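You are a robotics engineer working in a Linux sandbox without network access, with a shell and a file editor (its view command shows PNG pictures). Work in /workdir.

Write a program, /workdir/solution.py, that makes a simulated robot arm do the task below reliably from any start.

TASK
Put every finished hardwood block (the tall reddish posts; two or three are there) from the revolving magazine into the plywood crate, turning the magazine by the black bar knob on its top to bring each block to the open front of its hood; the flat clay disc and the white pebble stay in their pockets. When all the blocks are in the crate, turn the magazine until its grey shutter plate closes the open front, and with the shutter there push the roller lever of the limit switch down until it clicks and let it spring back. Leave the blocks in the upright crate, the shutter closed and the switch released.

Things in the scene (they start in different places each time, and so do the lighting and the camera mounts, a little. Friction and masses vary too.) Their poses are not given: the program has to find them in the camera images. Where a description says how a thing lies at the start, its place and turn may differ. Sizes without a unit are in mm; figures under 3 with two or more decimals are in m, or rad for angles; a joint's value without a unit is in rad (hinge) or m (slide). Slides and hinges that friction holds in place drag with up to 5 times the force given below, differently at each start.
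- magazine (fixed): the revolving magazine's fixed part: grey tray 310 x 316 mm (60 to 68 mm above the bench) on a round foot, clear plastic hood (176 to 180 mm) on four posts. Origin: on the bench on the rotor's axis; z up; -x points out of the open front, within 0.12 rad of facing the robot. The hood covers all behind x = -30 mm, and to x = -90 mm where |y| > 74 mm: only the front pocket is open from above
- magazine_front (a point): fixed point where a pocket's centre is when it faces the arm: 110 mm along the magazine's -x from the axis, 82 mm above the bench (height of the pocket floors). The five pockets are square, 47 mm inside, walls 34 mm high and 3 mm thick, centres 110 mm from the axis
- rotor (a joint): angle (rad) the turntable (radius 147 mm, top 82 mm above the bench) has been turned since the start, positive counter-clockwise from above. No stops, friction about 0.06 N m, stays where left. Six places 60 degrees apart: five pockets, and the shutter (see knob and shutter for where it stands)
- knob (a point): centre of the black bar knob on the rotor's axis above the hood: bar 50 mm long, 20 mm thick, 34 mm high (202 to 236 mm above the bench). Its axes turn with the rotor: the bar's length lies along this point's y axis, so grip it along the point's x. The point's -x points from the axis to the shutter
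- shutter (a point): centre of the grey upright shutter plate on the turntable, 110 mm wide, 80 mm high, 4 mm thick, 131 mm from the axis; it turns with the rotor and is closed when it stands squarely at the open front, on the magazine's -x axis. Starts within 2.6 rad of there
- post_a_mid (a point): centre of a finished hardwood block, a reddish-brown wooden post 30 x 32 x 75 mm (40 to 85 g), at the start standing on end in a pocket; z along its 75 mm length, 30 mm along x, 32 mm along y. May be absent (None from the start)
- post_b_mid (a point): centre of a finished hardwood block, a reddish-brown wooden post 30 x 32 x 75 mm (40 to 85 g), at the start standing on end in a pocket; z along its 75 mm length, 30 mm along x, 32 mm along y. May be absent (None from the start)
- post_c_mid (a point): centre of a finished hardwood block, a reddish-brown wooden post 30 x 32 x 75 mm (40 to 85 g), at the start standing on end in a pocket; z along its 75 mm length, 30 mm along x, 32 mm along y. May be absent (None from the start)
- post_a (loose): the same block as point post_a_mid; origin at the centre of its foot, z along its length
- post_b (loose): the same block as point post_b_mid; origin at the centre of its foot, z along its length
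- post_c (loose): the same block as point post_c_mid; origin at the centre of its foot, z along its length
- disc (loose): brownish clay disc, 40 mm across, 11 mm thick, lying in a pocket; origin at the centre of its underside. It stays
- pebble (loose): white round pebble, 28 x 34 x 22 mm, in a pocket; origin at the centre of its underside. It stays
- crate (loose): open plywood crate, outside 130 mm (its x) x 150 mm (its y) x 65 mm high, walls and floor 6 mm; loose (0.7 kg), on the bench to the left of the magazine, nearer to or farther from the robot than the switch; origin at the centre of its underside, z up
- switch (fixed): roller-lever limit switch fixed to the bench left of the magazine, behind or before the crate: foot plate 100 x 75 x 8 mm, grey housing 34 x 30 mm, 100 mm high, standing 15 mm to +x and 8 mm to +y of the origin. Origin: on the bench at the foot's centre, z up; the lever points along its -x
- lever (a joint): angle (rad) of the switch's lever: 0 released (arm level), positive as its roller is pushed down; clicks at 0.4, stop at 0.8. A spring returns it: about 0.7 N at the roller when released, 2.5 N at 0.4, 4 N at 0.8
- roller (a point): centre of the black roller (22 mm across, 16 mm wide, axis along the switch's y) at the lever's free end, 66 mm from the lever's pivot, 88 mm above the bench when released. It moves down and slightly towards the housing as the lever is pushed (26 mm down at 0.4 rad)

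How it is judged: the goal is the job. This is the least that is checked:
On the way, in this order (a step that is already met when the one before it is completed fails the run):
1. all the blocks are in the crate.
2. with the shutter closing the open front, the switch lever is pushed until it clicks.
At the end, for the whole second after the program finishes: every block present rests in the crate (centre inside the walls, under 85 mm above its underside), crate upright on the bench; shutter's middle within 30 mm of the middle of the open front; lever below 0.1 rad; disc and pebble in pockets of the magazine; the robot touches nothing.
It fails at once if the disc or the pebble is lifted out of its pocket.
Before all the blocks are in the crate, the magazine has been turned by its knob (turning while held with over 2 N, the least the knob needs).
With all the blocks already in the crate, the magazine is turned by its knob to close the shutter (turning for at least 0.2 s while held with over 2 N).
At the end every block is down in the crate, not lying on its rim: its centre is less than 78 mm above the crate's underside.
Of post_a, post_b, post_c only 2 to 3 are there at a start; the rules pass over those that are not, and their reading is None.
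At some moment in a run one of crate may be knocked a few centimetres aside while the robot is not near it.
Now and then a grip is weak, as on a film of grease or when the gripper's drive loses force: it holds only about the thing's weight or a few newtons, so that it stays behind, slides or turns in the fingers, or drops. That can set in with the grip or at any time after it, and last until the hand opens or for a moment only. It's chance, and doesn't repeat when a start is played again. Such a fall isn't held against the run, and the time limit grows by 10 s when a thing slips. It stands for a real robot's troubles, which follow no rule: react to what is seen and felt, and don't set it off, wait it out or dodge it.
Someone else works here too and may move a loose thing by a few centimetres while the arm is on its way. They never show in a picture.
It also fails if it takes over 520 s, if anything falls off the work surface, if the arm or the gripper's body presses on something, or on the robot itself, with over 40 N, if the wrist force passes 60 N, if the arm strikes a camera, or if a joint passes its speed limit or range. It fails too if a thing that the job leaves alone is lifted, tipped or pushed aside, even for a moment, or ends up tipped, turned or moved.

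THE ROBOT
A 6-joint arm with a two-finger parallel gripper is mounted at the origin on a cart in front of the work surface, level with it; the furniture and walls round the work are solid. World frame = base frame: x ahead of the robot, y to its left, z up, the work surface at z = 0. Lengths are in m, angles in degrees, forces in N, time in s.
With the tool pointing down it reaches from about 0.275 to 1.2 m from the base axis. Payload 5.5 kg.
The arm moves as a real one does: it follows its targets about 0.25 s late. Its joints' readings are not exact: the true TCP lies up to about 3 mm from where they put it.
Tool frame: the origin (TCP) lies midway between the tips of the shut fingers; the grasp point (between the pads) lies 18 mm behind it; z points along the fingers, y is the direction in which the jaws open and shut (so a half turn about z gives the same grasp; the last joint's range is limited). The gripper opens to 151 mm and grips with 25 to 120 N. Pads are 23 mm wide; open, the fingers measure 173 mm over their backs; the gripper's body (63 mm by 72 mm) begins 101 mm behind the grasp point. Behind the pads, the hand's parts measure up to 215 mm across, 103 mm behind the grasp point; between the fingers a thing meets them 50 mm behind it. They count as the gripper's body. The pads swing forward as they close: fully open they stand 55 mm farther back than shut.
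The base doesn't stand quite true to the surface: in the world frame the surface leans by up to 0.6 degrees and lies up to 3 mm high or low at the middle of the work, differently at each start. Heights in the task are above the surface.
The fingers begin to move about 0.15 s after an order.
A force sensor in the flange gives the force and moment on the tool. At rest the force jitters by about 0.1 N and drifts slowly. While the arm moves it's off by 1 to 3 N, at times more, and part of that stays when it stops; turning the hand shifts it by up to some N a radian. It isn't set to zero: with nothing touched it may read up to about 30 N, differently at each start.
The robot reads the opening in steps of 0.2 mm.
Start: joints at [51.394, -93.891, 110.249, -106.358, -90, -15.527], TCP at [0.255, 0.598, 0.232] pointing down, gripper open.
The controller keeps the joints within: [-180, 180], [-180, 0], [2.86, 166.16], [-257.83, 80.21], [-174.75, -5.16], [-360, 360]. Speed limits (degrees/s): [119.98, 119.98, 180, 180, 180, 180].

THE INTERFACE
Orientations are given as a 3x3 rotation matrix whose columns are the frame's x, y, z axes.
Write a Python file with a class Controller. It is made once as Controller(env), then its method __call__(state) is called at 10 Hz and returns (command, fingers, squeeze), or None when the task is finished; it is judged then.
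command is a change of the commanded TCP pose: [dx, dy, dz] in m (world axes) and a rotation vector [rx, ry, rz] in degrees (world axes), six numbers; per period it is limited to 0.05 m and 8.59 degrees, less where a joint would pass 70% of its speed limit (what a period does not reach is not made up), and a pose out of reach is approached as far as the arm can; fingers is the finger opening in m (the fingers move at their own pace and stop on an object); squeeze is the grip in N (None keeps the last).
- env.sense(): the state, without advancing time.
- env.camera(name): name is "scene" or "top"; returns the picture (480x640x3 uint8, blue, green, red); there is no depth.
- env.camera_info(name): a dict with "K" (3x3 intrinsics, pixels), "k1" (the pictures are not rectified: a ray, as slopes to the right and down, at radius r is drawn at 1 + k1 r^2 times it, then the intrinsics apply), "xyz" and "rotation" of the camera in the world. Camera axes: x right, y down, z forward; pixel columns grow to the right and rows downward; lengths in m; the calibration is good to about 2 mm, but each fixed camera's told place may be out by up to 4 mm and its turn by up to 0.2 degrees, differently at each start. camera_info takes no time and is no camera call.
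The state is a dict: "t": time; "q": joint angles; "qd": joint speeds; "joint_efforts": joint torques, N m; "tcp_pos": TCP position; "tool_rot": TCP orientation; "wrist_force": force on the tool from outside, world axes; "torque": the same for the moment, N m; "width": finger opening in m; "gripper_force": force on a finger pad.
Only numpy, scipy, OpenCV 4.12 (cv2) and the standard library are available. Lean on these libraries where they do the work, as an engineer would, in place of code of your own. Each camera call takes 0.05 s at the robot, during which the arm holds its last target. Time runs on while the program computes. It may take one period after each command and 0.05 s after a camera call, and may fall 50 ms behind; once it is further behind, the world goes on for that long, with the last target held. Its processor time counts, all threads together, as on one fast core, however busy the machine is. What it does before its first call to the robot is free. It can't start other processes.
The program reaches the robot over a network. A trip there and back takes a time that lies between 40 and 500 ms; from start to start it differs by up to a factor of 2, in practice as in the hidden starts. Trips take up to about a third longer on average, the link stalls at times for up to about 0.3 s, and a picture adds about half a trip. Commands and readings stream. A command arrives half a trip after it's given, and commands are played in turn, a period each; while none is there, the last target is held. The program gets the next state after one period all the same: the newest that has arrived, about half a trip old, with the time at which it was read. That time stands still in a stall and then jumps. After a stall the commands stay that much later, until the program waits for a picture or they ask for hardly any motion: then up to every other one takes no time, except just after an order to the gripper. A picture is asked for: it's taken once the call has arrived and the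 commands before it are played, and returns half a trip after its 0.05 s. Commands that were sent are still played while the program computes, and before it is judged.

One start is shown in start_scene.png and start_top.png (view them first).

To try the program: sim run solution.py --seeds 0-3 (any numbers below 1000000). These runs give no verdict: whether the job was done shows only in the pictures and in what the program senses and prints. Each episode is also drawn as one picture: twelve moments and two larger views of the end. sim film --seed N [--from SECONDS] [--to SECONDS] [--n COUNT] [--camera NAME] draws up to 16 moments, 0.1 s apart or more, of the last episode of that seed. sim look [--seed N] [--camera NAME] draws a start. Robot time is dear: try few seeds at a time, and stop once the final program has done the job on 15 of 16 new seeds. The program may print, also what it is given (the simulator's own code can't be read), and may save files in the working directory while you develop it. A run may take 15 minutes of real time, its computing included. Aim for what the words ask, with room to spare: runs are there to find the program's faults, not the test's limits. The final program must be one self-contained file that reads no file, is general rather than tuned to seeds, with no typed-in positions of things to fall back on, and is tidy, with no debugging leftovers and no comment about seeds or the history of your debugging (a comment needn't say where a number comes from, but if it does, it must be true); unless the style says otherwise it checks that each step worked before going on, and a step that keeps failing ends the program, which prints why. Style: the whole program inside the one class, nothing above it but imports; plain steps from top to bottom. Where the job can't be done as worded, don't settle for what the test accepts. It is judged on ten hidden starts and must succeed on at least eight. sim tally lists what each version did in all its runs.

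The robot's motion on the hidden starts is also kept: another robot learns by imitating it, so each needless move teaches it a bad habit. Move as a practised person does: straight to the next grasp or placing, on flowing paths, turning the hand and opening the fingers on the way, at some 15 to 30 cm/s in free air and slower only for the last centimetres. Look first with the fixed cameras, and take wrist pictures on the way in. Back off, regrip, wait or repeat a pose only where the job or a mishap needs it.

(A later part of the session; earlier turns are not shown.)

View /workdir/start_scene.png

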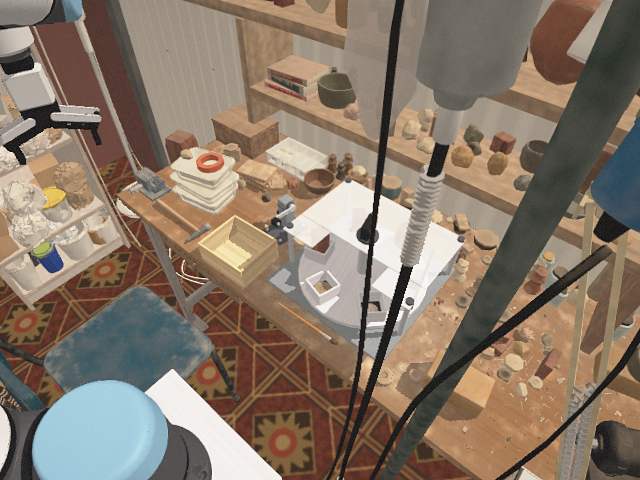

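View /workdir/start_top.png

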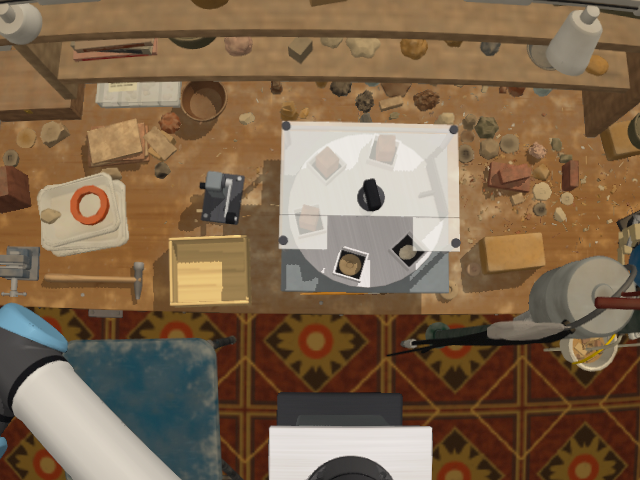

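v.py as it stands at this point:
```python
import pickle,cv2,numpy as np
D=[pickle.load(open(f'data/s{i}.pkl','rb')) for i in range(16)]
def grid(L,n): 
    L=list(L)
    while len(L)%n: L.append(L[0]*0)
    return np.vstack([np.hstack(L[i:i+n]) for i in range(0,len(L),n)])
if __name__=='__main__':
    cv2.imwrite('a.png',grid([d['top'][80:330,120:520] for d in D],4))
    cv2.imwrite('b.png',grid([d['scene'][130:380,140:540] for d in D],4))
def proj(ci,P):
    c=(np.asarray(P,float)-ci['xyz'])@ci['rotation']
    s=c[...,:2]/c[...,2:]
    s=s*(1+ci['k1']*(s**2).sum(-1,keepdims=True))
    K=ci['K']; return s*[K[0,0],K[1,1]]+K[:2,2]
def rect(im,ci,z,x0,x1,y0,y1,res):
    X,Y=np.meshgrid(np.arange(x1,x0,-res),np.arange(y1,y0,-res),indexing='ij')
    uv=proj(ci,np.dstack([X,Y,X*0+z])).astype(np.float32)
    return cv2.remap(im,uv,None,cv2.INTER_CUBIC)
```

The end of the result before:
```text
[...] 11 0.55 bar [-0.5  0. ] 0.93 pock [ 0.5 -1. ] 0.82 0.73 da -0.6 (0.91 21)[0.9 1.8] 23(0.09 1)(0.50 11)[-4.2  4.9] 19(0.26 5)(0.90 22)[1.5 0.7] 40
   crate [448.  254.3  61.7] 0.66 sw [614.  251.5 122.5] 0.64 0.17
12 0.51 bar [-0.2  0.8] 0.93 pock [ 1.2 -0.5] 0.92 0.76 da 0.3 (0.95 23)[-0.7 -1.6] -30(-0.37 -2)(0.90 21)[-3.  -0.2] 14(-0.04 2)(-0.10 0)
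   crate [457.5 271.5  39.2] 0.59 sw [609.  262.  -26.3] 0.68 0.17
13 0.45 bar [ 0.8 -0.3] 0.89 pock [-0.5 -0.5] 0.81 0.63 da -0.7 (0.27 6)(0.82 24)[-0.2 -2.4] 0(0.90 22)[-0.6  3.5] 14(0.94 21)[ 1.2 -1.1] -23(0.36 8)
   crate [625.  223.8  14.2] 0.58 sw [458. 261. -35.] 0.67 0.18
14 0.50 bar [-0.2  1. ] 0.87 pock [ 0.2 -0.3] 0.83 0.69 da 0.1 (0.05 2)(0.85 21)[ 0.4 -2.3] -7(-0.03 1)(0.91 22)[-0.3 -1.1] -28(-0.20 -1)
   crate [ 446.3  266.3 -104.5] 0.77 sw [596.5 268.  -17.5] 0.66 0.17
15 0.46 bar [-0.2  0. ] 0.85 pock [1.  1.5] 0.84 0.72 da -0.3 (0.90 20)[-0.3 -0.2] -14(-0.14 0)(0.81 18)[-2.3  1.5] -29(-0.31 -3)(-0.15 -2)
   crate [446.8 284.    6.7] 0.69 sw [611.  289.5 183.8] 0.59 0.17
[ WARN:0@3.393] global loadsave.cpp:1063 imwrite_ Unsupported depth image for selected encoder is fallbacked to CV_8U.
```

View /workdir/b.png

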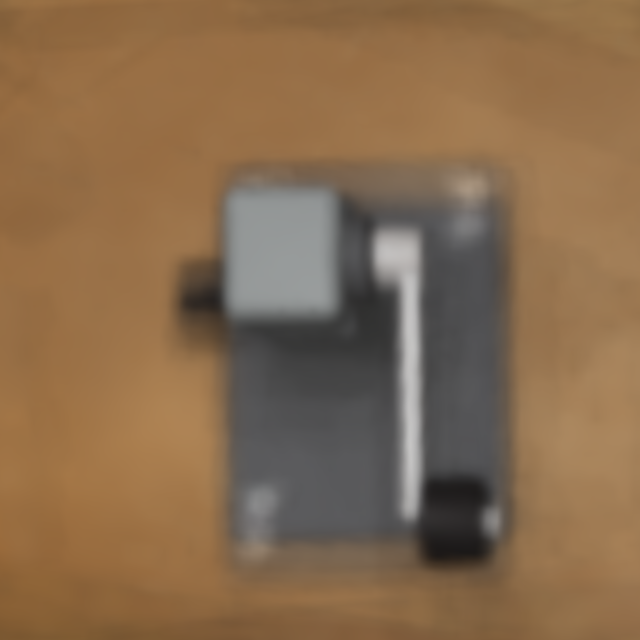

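```bash
cd /workdir; cat > mot.py <<'E'

import pickle
class Controller(V):
    def __init__(self, env):
        self.env=env; self.steps=self.job(); self.log=[]; self.shots=[]; self.tag=''
    def __call__(self, st):
        self.state=st
        r=next(self.steps,None)
        self.log.append((self.tag,st,self.pose.copy(),self.fingers))
        if r is None: pickle.dump((self.log,self.shots),open('data/proto.pkl','wb'))
        return r
    def look(self,n):
        im=self.env.camera(n); c=dict(self.env.camera_info(n),image=im.astype(np.float32)); self.shots.append((self.tag,n,im)); return c
    def step(self, pose):
        d=pose-self.pose; self.pose=np.array(pose,float)
        yield [*d[:3],0,0,np.degrees(d[3])], self.fingers, self.squeeze
    def move(self,*goals,blend=.04,speed=.28):
        pts=[self.pose]+[np.array(g,float) for g in goals]
        path=[pts[0]]; t=np.linspace(0,1,20)[:,None]
        for a,b,c in zip(pts,pts[1:],pts[2:]):
            p,q=(b+(e-b)*min(.5,blend/np.linalg.norm((e-b)[:3])) for e in (a,c))
            path+=[*np.linspace(path[-1],p,30),*((1-t)**2*p+2*t*(1-t)*b+t*t*q)]
        path=np.array(path+[*np.linspace(path[-1],pts[-1],30)])
        d=np.diff(path,axis=0); ds=np.maximum(np.linalg.norm(d[:,:3],axis=1),np.abs(d[:,3])*.2)+1e-9
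        s=np.r_[0,np.cumsum(ds)]; v=np.minimum(speed,np.sqrt(np.minimum(2*.8*s,2*.5*(s[-1]-s))))
        T=np.r_[0,np.cumsum(2*ds/(v[1:]+v[:-1]))]
        for tt in np.linspace(0,T[-1],int(T[-1]*10)+2)[1:]:
            yield from self.step(np.array([np.interp(tt,T,c) for c in path.T]))
    def hold(self,n):
        for _ in range(n): yield from self.step(self.pose)
    def both(self,tag):
        self.tag=tag; self.look('top'); self.look('scene')
    def job(self):
        st=self.state; self.pose=np.r_[st['tcp_pos'],np.arctan2(st['tool_rot'][1,0],st['tool_rot'][0,0])]; self.fingers=.05; self.squeeze=25
        near=lambda a,b,p:b+(a-b+p/2)%p-p/2
        c=self.look('top'); sc=self.look('scene')
        self.magazine,v=self.find_magazine(c)
        m2,_=self.search(self.cap_score(sc),self.magazine,(.018,.018,0),(.003,.003,1))
        sh=(m2-self.magazine)/2; print('shift',sh); self.magazine=self.magazine+sh; c['xyz']=c['xyz']+sh
        w=np.median(self.sample(c,c['image'],self.place(self.magazine,self.ring(.04,0,.18,.06,40))[None])[0],0)
        c['image']*=200/w; c['red']=c['image']@np.float32([.8,-1.8,1])
        r=self.find_rotor(c); crate,_=self.find_crate(c); sw,_=self.find_switch(c)
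        B=[]
        for k in range(1,6):
            pk=r+[0,0,k*np.pi/3]; p,f,a=self.find_block(c,pk)
            if a>14: B.append((near(self.magazine[2]-pk[2],0,2*np.pi),self.local(pk,p),p[2]-pk[2]))
        turn,off,by=max(B,key=lambda b:abs(b[0]))
        ax=self.magazine[:2]; yaw=near(r[2]+np.pi/2,self.pose[3],np.pi)
        self.tag='go'
        yield from self.move([*ax,.275,yaw],[*ax,.204,yaw])
        yield from self.hold(8)
        f0=self.state['wrist_force']; self.tag='close'; self.fingers=0
        yield from self.hold(14)
        j=np.array([np.sin(yaw),-np.cos(yaw),0,0]); b=np.array([np.cos(yaw),np.sin(yaw),0,0])
        sg=np.sign((self.state['wrist_force']-f0)@j[:3])
        for nm,d in (('j+',sg*j),('j+',sg*j),('j-',-sg*j),('b+',b),('b-',-b)):
            self.tag=nm; yield from self.step(self.pose+d*.001); yield from self.hold(9)
        self.tag='turn'; n=int(abs(turn)/.06)
        for i in range(n+10):
            f=self.state['wrist_force']-f0
            yield from self.step(self.pose+np.r_[f[:2]*6e-6,0,turn/n*(i<n)])
        print('axis moved',self.pose[:2]-ax); self.magazine=np.r_[self.pose[:2],self.magazine[2]]
        self.tag='open'; self.fingers=.055; yield from self.hold(10); self.both('knob')
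        g=self.place(self.magazine,[*off,0])[0][:2]; yaw=near(self.magazine[2]+by,self.pose[3],np.pi/2)
        yield from self.move([*self.pose[:2],.275,self.pose[3]],[*g,.275,yaw],[*g,.123,yaw])
        yield from self.hold(8); self.fingers=0; self.squeeze=40; self.tag='grip'; yield from self.hold(12); self.both('block')
        y2=near(crate[2]+np.pi/2,yaw,np.pi); q=crate[:2]
        yield from self.move([*g,.26,yaw],[*q,.26,y2],[*q,.16,y2]); yield from self.hold(8); self.both('over')
        yield from self.move([*q,.058,y2]); yield from self.hold(6); f0=self.state['wrist_force']; self.tag='down'
        while self.pose[2]>.04 and (self.state['wrist_force']-f0)[2]<2: yield from self.step(self.pose-[0,0,.0004,0])
        yield from self.hold(8); self.fingers=.045; self.tag='rel'; yield from self.hold(8); self.both('placed')
        ro=self.place(sw,[-.05,-.034,0])[0][:2]; y3=near(sw[2],y2,np.pi)
        yield from self.move([*q,.16,y2]); self.fingers=0
        yield from self.move([*ro,.16,y3],[*ro,.11,y3]); yield from self.hold(8); self.tag='press'
        yield from self.move([*ro,.062,y3],speed=.02); yield from self.hold(8); self.both('pressed')
        yield from self.move([*ro,.14,y3])
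E
cat vis.py mot.py > proto.py; time sim run proto.py --seeds 0
cat > t2.py <<'E'
from v import *
log,sh=pickle.load(open('data/proto.pkl','rb'))
np.set_printoptions(precision=1,suppress=True,linewidth=200)
f0=log[0][1]['wrist_force'];t0=log[0][1]['torque']
for i,(tag,s,p,f) in enumerate(log):
    if tag in('go','knob','over','placed','down','turn','pressed','block') and i%3: continue
    y=np.degrees(np.arctan2(s['tool_rot'][1,0],s['tool_rot'][0,0]))
    print(tag,'%.2f'%s['t'],p[:3]*1e3,(s['tcp_pos']-p[:3])*1e3,'%.0f %.0f'%(np.degrees(p[3]),y),s['wrist_force']-f0,'%.2f w%.1f %.0f'%((s['torque']-t0)[2],s['width']*1e3,s['gripper_force']))
cv2.imwrite('a.png',grid([s[2] for s in sh[2:]],3))
E
python3 t2.py | tr -s ' '
```

View /workdir/a.png

```text
seed 0: ran (49.23 s, 0.21 s of it while the program computed)
  peaks (forces smoothed over 0.04 s; joint_speed as a share of its limit): {'wrist_N': 57.72, 'joint_speed': 0.49}
  printed:
    shift [-0.0016875  0.0001875  0.       ]
    bar [-0.75 -0.75] 0.91 pock [0.  0.5] 0.77 0.68 da -1.1 axis moved [ 0.00025498 -0.00298308]
seed 0 drawn, picture: /workdir/pics/film_17_0.png
1 run
go 0.00 [258.9 589.7 232.6] [-4.1 8.3 -0.6] 68 67 [0. 0. 0.] 0.00 w150.8 0
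go 1.83 [281.8 542.8 235.9] [-27. 55.2 -3.9] 75 67 [ 0. -0.1 -0.2] -0.00 w150.8 0
go 2.11 [318.1 468.4 241.2] [-63.2 129.4 -9.2] 85 67 [-0.4 0.7 -0.2] -0.01 w150.8 0
go 2.42 [354.6 393.8 246.5] [-90.3 185.3 -13.1] 95 70 [-1.4 1.6 -0.8] 0.00 w117.3 0
go 2.75 [391. 319.2 251.8] [-95.4 198.3 -13.6] 106 78 [-2.1 1.8 -1.3] -0.00 w59.1 0
go 2.98 [427.4 244.7 257.1] [-104. 217. -14.9] 116 86 [-4.2 -0.3 0.2] 0.01 w49.9 0
go 3.35 [463.9 170.1 262.4] [-97.5 203.6 -14.1] 127 98 [-6.5 -1.9 0.1] 0.02 w49.9 0
go 3.62 [500.3 95.6 267.7] [-106.3 221.2 -15.5] 137 106 [-8.4 -1.1 -1.6] 0.02 w49.9 0
go 3.92 [536.7 21. 272.6] [-108.3 226. -15.5] 147 116 [-9. -1.3 -1.4] 0.01 w49.9 0
go 4.18 [550.8 -7.8 226. ] [-90.1 189.2 35.6] 151 125 [-10.3 -4.5 -0.4] 0.01 w49.9 0
go 4.52 [550.8 -7.8 204. ] [-49.8 106.6 63.6] 151 137 [-11.9 -4.7 -0.9] 0.00 w49.9 0
go 4.83 [550.8 -7.8 204. ] [-14.3 33.6 61.1] 151 147 [-11.9 -7.7 0.3] 0.00 w49.9 0
go 5.12 [550.8 -7.8 204. ] [-1.7 4.9 25. ] 151 151 [-13.6 -8. -0.7] -0.00 w49.9 0
close 5.38 [550.8 -7.8 204. ] [-0.3 0.8 5.3] 151 151 [-13. -7.2 -0.2] 0.00 w49.9 0
close 5.45 [550.8 -7.8 204. ] [-0.2 0.5 3.1] 151 151 [-13.1 -7.9 0.1] -0.00 w49.9 0
close 5.62 [550.8 -7.8 204. ] [-0.1 0.1 0.9] 151 151 [-13.1 -7.5 -0. ] 0.00 w49.9 0
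close 5.75 [550.8 -7.8 204. ] [-0. 0.1 0.4] 151 151 [-12.8 -8. -0.1] 0.00 w49.9 0
close 5.78 [550.8 -7.8 204. ] [-0. 0. 0.3] 151 151 [-12.9 -8. -0. ] -0.00 w49.9 0
close 5.88 [550.8 -7.8 204. ] [-0. 0. 0.1] 151 151 [-12.8 -7.8 0.1] 0.00 w49.9 0
close 6.04 [550.8 -7.8 204. ] [-0. 0. 0.1] 151 151 [-12.8 -7.8 0. ] -0.00 w49.9 0
close 6.14 [550.8 -7.8 204. ] [-0. 0. 0.] 151 151 [-12.8 -7.7 -0.1] -0.00 w49.4 0
close 6.20 [550.8 -7.8 204. ] [0. 0. 0.] 151 151 [-12.8 -7.6 -0.1] -0.00 w41.1 0
close 6.33 [550.8 -7.8 204. ] [-0.1 -0.4 0.1] 151 151 [-40.3 -33. 22.4] -0.05 w21.3 15
close 6.42 [550.8 -7.8 204. ] [-0.6 -1.4 0.4] 151 151 [-30.7 -22.6 12.9] 0.08 w19.2 25
close 6.53 [550.8 -7.8 204. ] [-0.6 -1.4 0.4] 151 151 [-30.4 -22.5 13.4] 0.09 w19.2 25
close 6.65 [550.8 -7.8 204. ] [-0.6 -1.4 0.4] 151 151 [-30.5 -22.4 13. ] 0.09 w19.2 25
close 6.71 [550.8 -7.8 204. ] [-0.6 -1.4 0.4] 151 151 [-30.7 -22.4 13. ] 0.08 w19.2 25
j+ 6.81 [550.3 -8.7 204. ] [-0.2 -0.5 0.4] 151 151 [-30.3 -22.6 13.1] 0.08 w19.2 25
j+ 6.93 [550.3 -8.7 204. ] [-0.2 -0.5 0.4] 151 151 [-30.4 -22.4 13.3] 0.09 w19.2 25
j+ 7.02 [550.3 -8.7 204. ] [-0.2 -0.5 0.4] 151 151 [-30.5 -22.4 13.1] 0.09 w19.2 25
j+ 7.13 [550.3 -8.7 204. ] [-0.2 -0.5 0.4] 151 151 [-30.6 -22.4 13.1] 0.09 w19.2 25
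j+ 7.22 [550.3 -8.7 204. ] [-0.2 -0.5 0.4] 151 151 [-30.6 -22.5 13.2] 0.08 w19.2 24
j+ 7.28 [550.3 -8.7 204. ] [-0.2 -0.5 0.4] 151 151 [-30.4 -22.3 13. ] 0.09 w19.2 25
j+ 7.45 [550.3 -8.7 204. ] [-0.2 -0.5 0.4] 151 151 [-30.2 -22.4 13.3] 0.08 w19.2 24
j+ 7.54 [550.3 -8.7 204. ] [-0.2 -0.5 0.4] 151 151 [-28.7 -19.9 12.6] 0.10 w19.2 24
j+ 7.62 [550.3 -8.7 204. ] [-0.2 -0.6 0.4] 151 151 [-27.1 -18.1 11.4] 0.11 w19.2 24
j+ 7.72 [550.3 -8.7 204. ] [-0.3 -0.7 0.4] 151 151 [-25.7 -16.4 11.1] 0.11 w19.2 24
j+ 7.85 [549.9 -9.6 204. ] [0.2 0.2 0.4] 151 151 [-24.6 -15.3 10.6] 0.11 w19.2 24
j+ 7.94 [549.9 -9.6 204. ] [0.2 0.2 0.4] 151 151 [-24.2 -14.6 10.6] 0.11 w19.2 24
j+ 8.03 [549.9 -9.6 204. ] [0.2 0.2 0.4] 151 151 [-23.9 -14.8 10.6] 0.10 w19.2 24
j+ 8.12 [549.9 -9.6 204. ] [0.2 0.2 0.4] 151 151 [-24. -14.4 10.5] 0.11 w19.2 24
j+ 8.23 [549.9 -9.6 204. ] [0.2 0.2 0.4] 151 151 [-23.7 -14.3 10.6] 0.11 w19.2 24
j+ 8.34 [549.9 -9.6 204. ] [0.2 0.2 0.4] 151 151 [-23.9 -14.2 10.7] 0.11 w19.2 24
j+ 8.39 [549.9 -9.6 204. ] [0.2 0.2 0.4] 151 151 [-23.9 -14.5 10.5] 0.10 w19.2 24
j+ 8.49 [549.9 -9.6 204. ] [0.2 0.1 0.4] 151 151 [-23.1 -13.7 10.1] 0.11 w19.2 24
j+ 8.64 [549.9 -9.6 204. ] [0.1 0.1 0.4] 151 151 [-20.4 -9.9 8.9] 0.11 w19.2 24
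j+ 8.74 [549.9 -9.6 204. ] [0.1 0. 0.4] 151 151 [-18.9 -8.2 8.5] 0.11 w19.2 24
j- 8.83 [550.3 -8.7 204. ] [-0.4 -0.9 0.4] 151 151 [-18.2 -7.3 8.1] 0.11 w19.2 24
j- 8.94 [550.3 -8.7 204. ] [-0.4 -0.9 0.4] 151 151 [-17.5 -6.8 7.9] 0.11 w19.2 24
j- 9.04 [550.3 -8.7 204. ] [-0.4 -0.9 0.4] 151 151 [-17.5 -6.5 7.9] 0.11 w19.2 24
j- 9.15 [550.3 -8.7 204. ] [-0.4 -0.9 0.4] 151 151 [-17.4 -6.5 7.8] 0.10 w19.2 24
j- 9.24 [550.3 -8.7 204. ] [-0.4 -0.9 0.4] 151 151 [-17.5 -6.4 7.8] 0.11 w19.2 24
j- 9.32 [550.3 -8.7 204. ] [-0.4 -0.9 0.4] 151 151 [-17.4 -6.4 7.7] 0.11 w19.2 24
j- 9.38 [550.3 -8.7 204. ] [-0.4 -0.9 0.4] 151 151 [-17.3 -6.4 7.9] 0.10 w19.2 24
j- 9.53 [550.3 -8.7 204. ] [-0.3 -0.8 0.4] 151 151 [-20.2 -9.4 9.2] 0.11 w19.2 24
j- 9.65 [550.3 -8.7 204. ] [-0.3 -0.7 0.4] 151 151 [-22.5 -12.1 10.3] 0.11 w19.2 24
j- 9.74 [550.3 -8.7 204. ] [-0.3 -0.7 0.4] 151 151 [-23.7 -12.7 10.5] 0.11 w19.2 25
b+ 9.84 [549.5 -8.2 204. ] [ 0.6 -1.1 0.4] 151 151 [-23.6 -13.6 10.8] 0.11 w19.2 25
b+ 9.93 [549.5 -8.2 204. ] [ 0.6 -1.1 0.4] 151 151 [-24.1 -13.6 10.6] 0.11 w19.2 25
b+ 10.01 [549.5 -8.2 204. ] [ 0.6 -1.1 0.4] 151 151 [-24. -13.9 10.9] 0.11 w19.2 25
b+ 10.12 [549.5 -8.2 204. ] [ 0.6 -1.1 0.4] 151 151 [-23.8 -14. 11. ] 0.11 w19.2 25
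b+ 10.22 [549.5 -8.2 204. ] [ 0.6 -1.1 0.4] 151 151 [-24.2 -14. 10.8] 0.11 w19.2 25
b+ 10.28 [549.5 -8.2 204. ] [ 0.6 -1.1 0.4] 151 151 [-24.1 -14.1 10.9] 0.11 w19.2 25
b+ 10.43 [549.5 -8.2 204. ] [ 0.6 -1.1 0.4] 151 151 [-23.4 -14.2 10.6] 0.11 w19.2 25
b+ 10.55 [549.5 -8.2 204. ] [ 0.5 -1.1 0.4] 151 151 [-18. -16.1 5.9] 0.10 w19.2 24
b+ 10.63 [549.5 -8.2 204. ] [ 0.5 -1.1 0.4] 151 151 [-15. -17.6 3.6] 0.11 w19.2 24
b+ 10.73 [549.5 -8.2 204. ] [ 0.4 -1.1 0.4] 151 151 [-12.8 -18.4 1.4] 0.12 w19.2 24
b- 10.84 [550.3 -8.7 204. ] [-0.4 -0.6 0.5] 151 151 [-11.4 -18.8 0.7] 0.12 w19.2 25
b- 10.94 [550.3 -8.7 204. ] [-0.5 -0.6 0.4] 151 151 [-10.9 -19.1 0.4] 0.11 w19.2 25
b- 11.03 [550.3 -8.7 204. ] [-0.5 -0.6 0.5] 151 151 [-10.8 -19.2 0.2] 0.11 w19.2 25
b- 11.13 [550.3 -8.7 204. ] [-0.5 -0.6 0.5] 151 151 [-10.4 -19.5 -0.1] 0.11 w19.2 25
b- 11.24 [550.3 -8.7 204. ] [-0.5 -0.6 0.4] 151 151 [-10.4 -19.2 -0.3] 0.11 w19.2 25
b- 11.34 [550.3 -8.7 204. ] [-0.5 -0.6 0.5] 151 151 [-10.4 -19. -0.2] 0.11 w19.2 25
b- 11.44 [550.3 -8.7 204. ] [-0.5 -0.6 0.5] 151 151 [-10.9 -19.2 0.2] 0.11 w19.2 25
b- 11.54 [550.3 -8.7 204. ] [-0.4 -0.6 0.4] 151 151 [-15.3 -17.6 3.9] 0.11 w19.2 25
b- 11.62 [550.3 -8.7 204. ] [-0.4 -0.7 0.4] 151 151 [-19. -16.5 7. ] 0.11 w19.2 25
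b- 11.72 [550.3 -8.7 204. ] [-0.3 -0.7 0.4] 151 151 [-21.4 -15.7 8.7] 0.09 w19.2 26
turn 12.05 [550.1 -8.8 204. ] [-0.1 -0.6 0.4] 162 151 [-24.2 -14.8 10.6] 0.10 w19.2 26
turn 12.29 [549.9 -9. 204. ] [ 0.1 -0.5 0.4] 172 151 [-24.3 -14.8 10.9] 0.10 w19.2 26
turn 12.62 [549.7 -9.1 204. ] [ 0.3 -0.3 0.4] 183 156 [-23.7 -14.8 9.9] -0.17 w19.2 25
turn 12.93 [549.6 -9.2 204. ] [ 0.4 -0.2 0.4] 193 165 [-21.5 -16.3 8.4] -0.16 w19.2 25
turn 13.25 [549.5 -9.4 204. ] [ 0.5 -0.1 0.4] 204 176 [-18.7 -17.3 6.2] -0.17 w19.2 25
turn 13.53 [549.4 -9.6 204. ] [0.5 0.1 0.5] 215 -175 [-16. -17.1 4.7] -0.19 w19.2 25
turn 13.84 [549.4 -9.8 204. ] [0.5 0.2 0.5] 225 -165 [-13.3 -19. 4.2] -0.20 w19.2 25
turn 14.13 [549.4 -10. 204. ] [0.5 0.4 0.5] 236 -155 [-10.4 -18.7 3.2] -0.21 w19.2 25
turn 14.44 [549.5 -10.2 204. ] [0.4 0.5 0.4] 246 -144 [ -7.6 -18.7 2.5] -0.21 w19.2 25
turn 14.69 [549.6 -10.4 204. ] [0.3 0.7 0.4] 257 -136 [ -6.2 -18.1 3.1] -0.22 w19.2 25
turn 15.04 [549.7 -10.6 204. ] [0.1 0.8 0.4] 267 -124 [ -5.2 -17.3 4.3] -0.22 w19.2 25
turn 15.32 [549.9 -10.8 204. ] [0. 1. 0.4] 278 -114 [ -4.1 -15.6 5.1] -0.23 w19.2 25
turn 15.65 [550.1 -10.9 204. ] [-0.1 1. 0.4] 288 -102 [ -2. -14.3 6.7] -0.23 w19.2 26
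turn 15.95 [550.3 -11. 204. ] [-0.3 1.1 0.4] 299 -92 [ -2.8 -10.9 8.9] -0.23 w19.2 26
turn 16.25 [550.4 -11.1 204. ] [-0.4 1.1 0.4] 309 -81 [-2.9 -9.8 11.3] -0.25 w19.2 26
turn 16.53 [550.6 -11.1 204. ] [-0.5 1.1 0.4] 320 -71 [-4. -6.8 13.2] -0.25 w19.2 27
turn 16.85 [550.8 -11.1 204. ] [-0.6 1.1 0.4] 323 -60 [-4.7 -4.6 15.7] -0.23 w19.2 27
turn 17.14 [550.9 -11. 204. ] [-0.7 1. 0.4] 323 -50 [-5.9 -1.7 17.6] -0.24 w19.2 27
turn 17.38 [551. -10.9 204. ] [-0.8 1. 0.4] 323 -42 [-6.9 -1.1 18.3] -0.19 w19.2 27
open 17.73 [551.1 -10.8 204. ] [-0.8 0.9 0.4] 323 -37 [-10.1 0.7 20. ] -0.20 w19.2 28
open 17.83 [551.1 -10.8 204. ] [-0.8 1. 0.4] 323 -37 [-10.9 0.8 20.7] -0.20 w19.2 28
open 17.93 [551.1 -10.8 204. ] [-0.8 1. 0.4] 323 -37 [-11.2 0.6 21.4] -0.21 w19.2 28
open 17.99 [551.1 -10.8 204. ] [-0.8 1. 0.4] 323 -37 [-11.5 0.4 21.6] -0.21 w19.2 28
open 18.09 [551.1 -10.8 204. ] [-0.8 1. 0.4] 323 -37 [-12.3 -0.1 22. ] -0.20 w19.2 28
open 18.24 [551.1 -10.8 204. ] [-0.7 1. 0.4] 323 -37 [-12.8 -0.5 22.1] -0.20 w19.2 28
open 18.34 [551.1 -10.8 204. ] [-0.7 1. 0.4] 323 -37 [-13.2 -1. 22.4] -0.22 w19.2 28
open 18.38 [551.1 -10.8 204. ] [-0.7 1. 0.4] 323 -37 [-13.5 -0.7 22.3] -0.20 w19.2 28
open 18.50 [551.1 -10.8 204. ] [-0.1 0.2 0.1] 323 -37 [ 7.9 -15.6 0.1] -0.09 w29.6 0
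open 18.59 [551.1 -10.8 204. ] [-0. 0. 0.] 323 -37 [ 7.8 -15.1 0.4] -0.10 w44.1 0
knob 20.54 [551.1 -10.8 237.5] [ 0. 0. -33.5] 323 -37 [ 8. -15.2 0.2] -0.10 w55.0 0
knob 20.84 [495.4 -2.9 275. ] [ 55.7 -7.9 -71. ] 327 -37 [ 8.1 -15.3 -0.1] -0.10 w55.0 0
knob 21.12 [441.2 4.7 233.6] [109.7 -15.5 -19.6] 331 -37 [ 8.2 -14.9 -1.2] -0.10 w55.0 0
knob 21.42 [441.2 4.7 160.2] [ 96.8 -14. 95.3] 331 -36 [ 9.3 -14.3 1.1] -0.10 w55.0 0
knob 21.65 [441.2 4.7 126. ] [ 58.4 -8.8 144.8] 331 -33 [ 8.6 -13.5 1.4] -0.11 w55.0 0
knob 22.01 [441.2 4.7 123. ] [ 8.1 -1.5 103. ] 331 -30 [ 8. -13. 1.1] -0.09 w55.0 0
knob 22.15 [441.2 4.7 123. ] [ 3.7 -0.8 72.9] 331 -30 [ 8.2 -13.7 -0.7] -0.10 w55.0 0
knob 22.63 [441.2 4.7 123. ] [ 0.2 -0.1 7. ] 331 -29 [ 7.9 -14.4 -0.6] -0.09 w55.0 0
grip 22.70 [441.2 4.7 123. ] [ 0.1 -0. 4.5] 331 -29 [ 8.5 -13.8 -0.4] -0.10 w55.0 0
grip 22.77 [441.2 4.7 123. ] [ 0. -0. 2.8] 331 -29 [ 8.4 -14. 0.2] -0.09 w55.0 0
grip 22.92 [441.2 4.7 123. ] [0. 0. 1.] 331 -29 [ 8.5 -13.6 0.3] -0.10 w55.0 0
grip 23.04 [441.2 4.7 123. ] [-0. 0. 0.4] 331 -29 [ 8.7 -14. 0.4] -0.10 w55.0 0
grip 23.09 [441.2 4.7 123. ] [0. 0. 0.3] 331 -29 [ 8.6 -14.1 0.3] -0.10 w55.0 0
grip 23.19 [441.2 4.7 123. ] [0. 0. 0.1] 331 -29 [ 8.4 -14.2 0.5] -0.10 w55.0 0
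grip 23.32 [441.2 4.7 123. ] [-0. 0. 0.1] 331 -29 [ 8.2 -14. 0.3] -0.10 w55.0 0
grip 23.43 [441.2 4.7 123. ] [0. 0. 0.] 331 -29 [ 8.7 -14.1 0.4] -0.09 w55.0 0
grip 23.53 [441.2 4.7 123. ] [0. 0. 0.] 331 -29 [ 8.3 -13.8 0.2] -0.09 w39.3 0
grip 23.62 [441.2 4.7 123. ] [ 0.3 -0.1 0.3] 331 -29 [ 8.6 -14.5 -0.7] -0.10 w31.0 40
grip 23.70 [441.2 4.7 123. ] [ 0.3 -0.1 0.3] 331 -29 [ 8.7 -14.7 2.9] -0.10 w31.0 41
grip 23.81 [441.2 4.7 123. ] [ 0.3 -0.1 0.3] 331 -29 [ 8.4 -14.6 2.7] -0.10 w31.0 41
block 25.81 [441.2 4.7 156.5] [ 0.3 -0.1 -33.2] 331 -29 [ 8.6 -14.6 2.7] -0.10 w31.0 41
block 26.11 [442.2 6.5 235.9] [ -0.7 -1.9 -112.6] 330 -29 [ 8.7 -14.7 2.9] -0.09 w31.0 41
block 26.41 [475.9 68.1 260. ] [ -34.9 -63.2 -132.6] 314 -29 [ 8.3 -14.5 -2.1] -0.10 w31.0 41
block 26.72 [514.9 139.1 260. ] [ -73. -134.6 -88.9] 295 -29 [ 7.9 -14.4 -1.9] -0.11 w31.0 41
block 26.92 [553.9 210.2 260. ] [-108.6 -201.2 -42.4] 276 -31 [ 7.5 -15. -0.7] -0.09 w31.0 41
block 27.30 [579.2 256.5 218.2] [ -98.9 -184.1 38.9] 263 -48 [ 7.8 -17.4 -2.2] -0.12 w31.0 41
block 27.61 [579.2 256.5 169.3] [ -71.4 -132.6 90.7] 263 -61 [ 4.9 -19.8 -0.2] -0.12 w31.0 41
block 27.89 [579.2 256.5 160. ] [-37.8 -72.6 100.7] 263 -78 [ 2.8 -21.9 -0.8] -0.12 w31.0 41
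block 28.21 [579.2 256.5 160. ] [ -6.4 -14.8 72.8] 263 -93 [ -0.8 -19.6 0.2] -0.12 w31.0 41
block 28.42 [579.2 256.5 160. ] [-1.1 -3.5 36.7] 263 -96 [ -2.1 -21.7 -0.2] -0.11 w31.0 41
over 30.36 [579.2 256.5 146.9] [-0.1 0. 13.1] 263 -97 [ -1.4 -22.1 -0.5] -0.11 w31.0 41
over 30.67 [579.2 256.5 90.8] [-0.1 0. 69.2] 263 -97 [ -1.1 -22. -0.4] -0.10 w31.0 41
over 30.97 [579.2 256.5 60.7] [ 0.1 0. 96.5] 263 -97 [ -1.5 -21.9 0.2] -0.11 w31.0 41
over 31.26 [579.2 256.5 58. ] [ 0.6 0.1 68. ] 263 -97 [ -0.8 -20.8 -1. ] -0.10 w31.0 41
over 31.57 [579.2 256.5 58. ] [ 0.4 0.1 22.4] 263 -97 [ -1.1 -21.9 -0.6] -0.11 w31.0 41
down 31.82 [579.2 256.5 57.2] [-0.1 -0. 5.8] 263 -97 [ -0.6 -21.7 -0.5] -0.11 w31.0 41
down 32.17 [579.2 256.5 56. ] [-0.1 -0. 2.4] 263 -97 [ -1. -21.9 -0.2] -0.11 w31.0 41
down 32.39 [579.2 256.5 54.8] [-0.1 -0. 3.2] 263 -97 [ -0.9 -21.5 -0.1] -0.11 w31.0 41
down 32.76 [579.2 256.5 53.6] [-0.1 0. 3.2] 263 -97 [ -1.1 -22. 0.2] -0.11 w31.0 41
down 33.05 [579.2 256.5 52.4] [-0.1 -0. 3.2] 263 -97 [ -1.4 -21.7 0.2] -0.10 w31.0 41
down 33.33 [579.2 256.5 51.2] [-0.1 0. 3.3] 263 -97 [ -1.2 -21.7 -0.1] -0.11 w31.0 41
down 33.63 [579.2 256.5 50. ] [-0.1 -0. 3.3] 263 -97 [ -1.1 -21.6 -0.5] -0.11 w31.0 41
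down 33.91 [579.2 256.5 48.8] [-0.1 -0. 3.5] 263 -97 [ -0.9 -22. -0.1] -0.11 w31.0 41
down 34.27 [579.2 256.5 47.6] [-0.1 -0. 3.2] 263 -97 [ -0.9 -21.8 -0.2] -0.11 w31.0 41
down 34.52 [579.2 256.5 46.4] [-0.1 -0. 3.4] 263 -97 [ -1. -21.9 0.1] -0.11 w31.0 41
down 34.77 [579.2 256.5 45.2] [-0.1 0. 3.8] 263 -97 [ -0.9 -21.7 -0.1] -0.11 w31.0 41
down 35.16 [579.2 256.5 44.8] [0.4 0.1 3.2] 263 -97 [ -4.9 -22.8 13.4] -0.11 w31.0 42
down 35.48 [579.2 256.5 44.8] [1.2 0.2 3. ] 263 -97 [-11.8 -23.8 32.9] -0.10 w31.0 45
down 35.67 [579.2 256.5 44.8] [1.7 0.3 2.9] 263 -97 [-15.2 -24.8 45.2] -0.11 w31.0 46
rel 35.87 [579.2 256.5 44.8] [2. 0.4 2.8] 263 -97 [-17.9 -25.1 51.5] -0.10 w31.0 47
rel 35.96 [579.2 256.5 44.8] [2. 0.4 2.8] 263 -97 [-18.9 -25.4 53. ] -0.11 w31.0 47
rel 36.04 [579.2 256.5 44.8] [2. 0.4 2.8] 263 -97 [-19.4 -25.6 54. ] -0.10 w31.0 47
rel 36.13 [579.2 256.5 44.8] [2. 0.4 2.8] 263 -97 [-19.6 -25.8 54.3] -0.11 w31.0 47
rel 36.24 [579.2 256.5 44.8] [2. 0.4 2.8] 263 -97 [-19.8 -25.8 54.8] -0.12 w31.0 47
rel 36.34 [579.2 256.5 44.8] [2. 0.4 2.8] 263 -97 [-19.7 -25.6 54.7] -0.10 w31.0 47
rel 36.44 [579.2 256.5 44.8] [2. 0.4 2.8] 263 -97 [-19.7 -25.6 54.7] -0.11 w31.0 47
rel 36.55 [579.2 256.5 44.8] [2. 0.4 2.8] 263 -97 [ -2.6 -22.1 22.9] -0.11 w31.6 23
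placed 36.67 [579.2 256.5 48.6] [ 0.1 0. -3.6] 263 -97 [ -1.4 -21.8 -0.2] -0.11 w44.8 0
placed 38.46 [579.2 256.5 102.2] [ -0. 0. -57.4] 263 -97 [ -1.3 -21.7 0.2] -0.11 w45.0 0
placed 38.73 [579.2 256.5 150.7] [ -0. 0. -105.8] 263 -97 [ -1.4 -21.6 -0. ] -0.11 w45.0 0
placed 39.09 [575.7 257.2 160. ] [ 3.6 -0.8 -94. ] 265 -97 [ -1.1 -20.5 -1.5] -0.10 w45.0 0
placed 39.37 [540.9 264.5 160. ] [ 39.3 -7.8 -45.4] 281 -97 [ -1.5 -21.4 0.2] -0.10 w45.0 0
placed 39.67 [488.8 275.3 160. ] [ 91. -18.7 -9.7] 304 -97 [ -1.4 -21.9 0.6] -0.11 w45.0 0
placed 39.94 [436.7 286.2 160. ] [136.1 -28.3 -1.4] 328 -94 [ 1.2 -21.9 -0.8] -0.11 w17.3 0
placed 40.29 [389.3 296. 147.6] [142.1 -29.3 12.6] 349 -75 [ 3.2 -19.7 -0.6] -0.11 w0.0 0
placed 40.58 [385.8 296.8 112.4] [ 98.4 -20. 48. ] 351 -54 [ 7.1 -17.7 0. ] -0.11 w0.0 0
placed 40.83 [385.8 296.8 110. ] [ 53.8 -10.6 50.2] 351 -33 [ 7.4 -14.7 0.5] -0.10 w0.0 0
placed 41.11 [385.8 296.8 110. ] [14.6 -2.5 36.4] 351 -16 [ 7.9 -11.5 0.5] -0.09 w0.0 0
placed 41.47 [385.8 296.8 110. ] [ 1.2 -0.2 6. ] 351 -10 [ 9.2 -10.2 -0.7] -0.07 w0.0 0
press 41.55 [385.8 296.8 109. ] [ 0.6 -0.1 4.4] 351 -9 [ 8.5 -9.6 0. ] -0.08 w0.0 0
press 41.67 [385.8 296.8 107.7] [ 0.2 -0.1 3.7] 351 -9 [ 8.7 -10. -0.2] -0.08 w0.0 0
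press 41.76 [385.8 296.8 105.7] [ 0.1 -0. 5.1] 351 -9 [ 8.8 -9.5 0.1] -0.08 w-0.0 0
press 41.86 [385.8 296.8 103.8] [ 0.1 -0. 6.6] 351 -9 [ 8.5 -10.1 0.1] -0.08 w-0.0 0
press 41.88 [385.8 296.8 101.8] [ 0. -0. 8.5] 351 -9 [ 8.6 -9.8 0.1] -0.08 w0.0 0
press 41.98 [385.8 296.8 99.8] [ 0. 0. 10.4] 351 -9 [ 9.1 -10. 0. ] -0.08 w0.0 0
press 42.17 [385.8 296.8 97.8] [ 0. 0. 12.2] 351 -9 [ 9.2 -10.1 0.1] -0.08 w0.0 0
press 42.27 [385.8 296.8 95.9] [ 0. 0. 14.] 351 -9 [ 9. -10.2 0.1] -0.07 w0.0 0
press 42.38 [385.8 296.8 93.9] [ 0. 0. 15.3] 351 -9 [ 9.1 -10.3 0.4] -0.08 w0.0 0
press 42.45 [385.8 296.8 91.9] [ 0. 0. 16.5] 351 -9 [ 8.9 -10.3 0.1] -0.07 w0.0 0
press 42.52 [385.8 296.8 89.9] [ 0. 0. 17.5] 351 -9 [ 8.9 -10.3 0.4] -0.07 w0.0 0
press 42.62 [385.8 296.8 88. ] [ 0. 0. 17.9] 351 -9 [ 8.9 -10.4 0.4] -0.08 w0.0 0
press 42.75 [385.8 296.8 86. ] [ 0. 0. 17.6] 351 -9 [ 9. -9.9 -0. ] -0.09 w0.0 0
press 42.86 [385.8 296.8 84. ] [ 0. 0. 17.5] 351 -9 [ 9.2 -9.5 0.4] -0.07 w0.0 0
press 42.99 [385.8 296.8 82.1] [-0. 0. 16.9] 351 -9 [ 8.3 -9.4 1. ] -0.08 w0.0 0
press 43.09 [385.8 296.8 80.1] [-0. 0. 16.9] 351 -9 [ 7.9 -10.2 1.6] -0.08 w0.0 0
press 43.17 [385.8 296.8 78.1] [-0. 0. 17.3] 351 -9 [ 8.4 -9.9 1.3] -0.08 w0.0 1
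press 43.27 [385.8 296.8 76.1] [-0. 0. 17.4] 351 -9 [ 7.9 -9.7 1.5] -0.07 w0.0 1
press 43.38 [385.8 296.8 74.2] [-0.1 0. 17.1] 351 -9 [ 7.6 -8.9 0.9] -0.07 w0.0 1
press 43.49 [385.8 296.8 72.2] [-0.1 0.1 17.1] 351 -9 [ 7.5 -9.5 1.5] -0.08 w0.0 1
press 43.59 [385.8 296.8 70.2] [-0. 0.1 17.3] 351 -9 [ 7.6 -9.6 1.2] -0.07 w0.0 1
press 43.69 [385.8 296.8 68.2] [ 0. 0.1 17.4] 351 -9 [ 8.2 -9.9 2.2] -0.07 w0.0 1
press 43.79 [385.8 296.8 66.3] [ 0.1 0.1 17.5] 351 -9 [ 8.9 -10.2 2.3] -0.07 w0.0 1
press 43.88 [385.8 296.8 64.3] [ 0.3 0.1 17.9] 351 -9 [ 10.1 -10.7 2.2] -0.08 w0.0 1
press 43.88 [385.8 296.8 63. ] [ 0.3 0.1 19.2] 351 -9 [ 10.1 -10.7 2.2] -0.08 w0.0 1
press 44.08 [385.8 296.8 62. ] [ 0.6 0.1 16.4] 351 -9 [ 11.5 -11.4 3.1] -0.07 w0.0 1
press 44.18 [385.8 296.8 62. ] [ 0.7 0.1 14.4] 351 -9 [ 12.2 -10.7 3.2] -0.07 w0.0 2
press 44.25 [385.8 296.8 62. ] [ 0.8 0.1 13.2] 351 -9 [ 12.6 -11.1 3.5] -0.07 w0.0 2
press 44.35 [385.8 296.8 62. ] [ 0.9 0.1 11.3] 351 -9 [ 11.8 -11. 3.4] -0.08 w0.0 2
press 44.48 [385.8 296.8 62. ] [1. 0.1 8.8] 351 -9 [ 13.4 -10.8 4.4] -0.07 w0.0 2
press 44.58 [385.8 296.8 62. ] [1.2 0.1 6.9] 351 -9 [ 13.8 -11.3 5.5] -0.08 w0.0 3
press 44.68 [385.8 296.8 62. ] [1.3 0.1 5.1] 351 -9 [ 14.4 -11.4 6.3] -0.08 w0.0 3
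press 44.78 [385.8 296.8 62. ] [1.5 0.2 3.6] 351 -9 [ 14.9 -11.2 6.6] -0.08 w0.0 3
press 44.88 [385.8 296.8 62. ] [1.6 0.2 2.5] 351 -9 [ 16. -11.7 7.1] -0.09 w0.0 4
pressed 46.73 [385.8 296.8 74.7] [ 2. 0.2 -11.3] 351 -9 [ 17.4 -13. 8.1] -0.09 w0.0 4
pressed 47.02 [385.8 296.8 122.1] [ 2. 0.2 -58.8] 351 -9 [ 17.3 -12.9 8.1] -0.08 w0.0 4
pressed 47.33 [385.8 296.8 140. ] [ 1.5 0.1 -75.2] 351 -9 [ 14.1 -11.4 5.9] -0.08 w0.0 3

real	0m30.810s
user	0m0.025s
sys	0m0.000s
```

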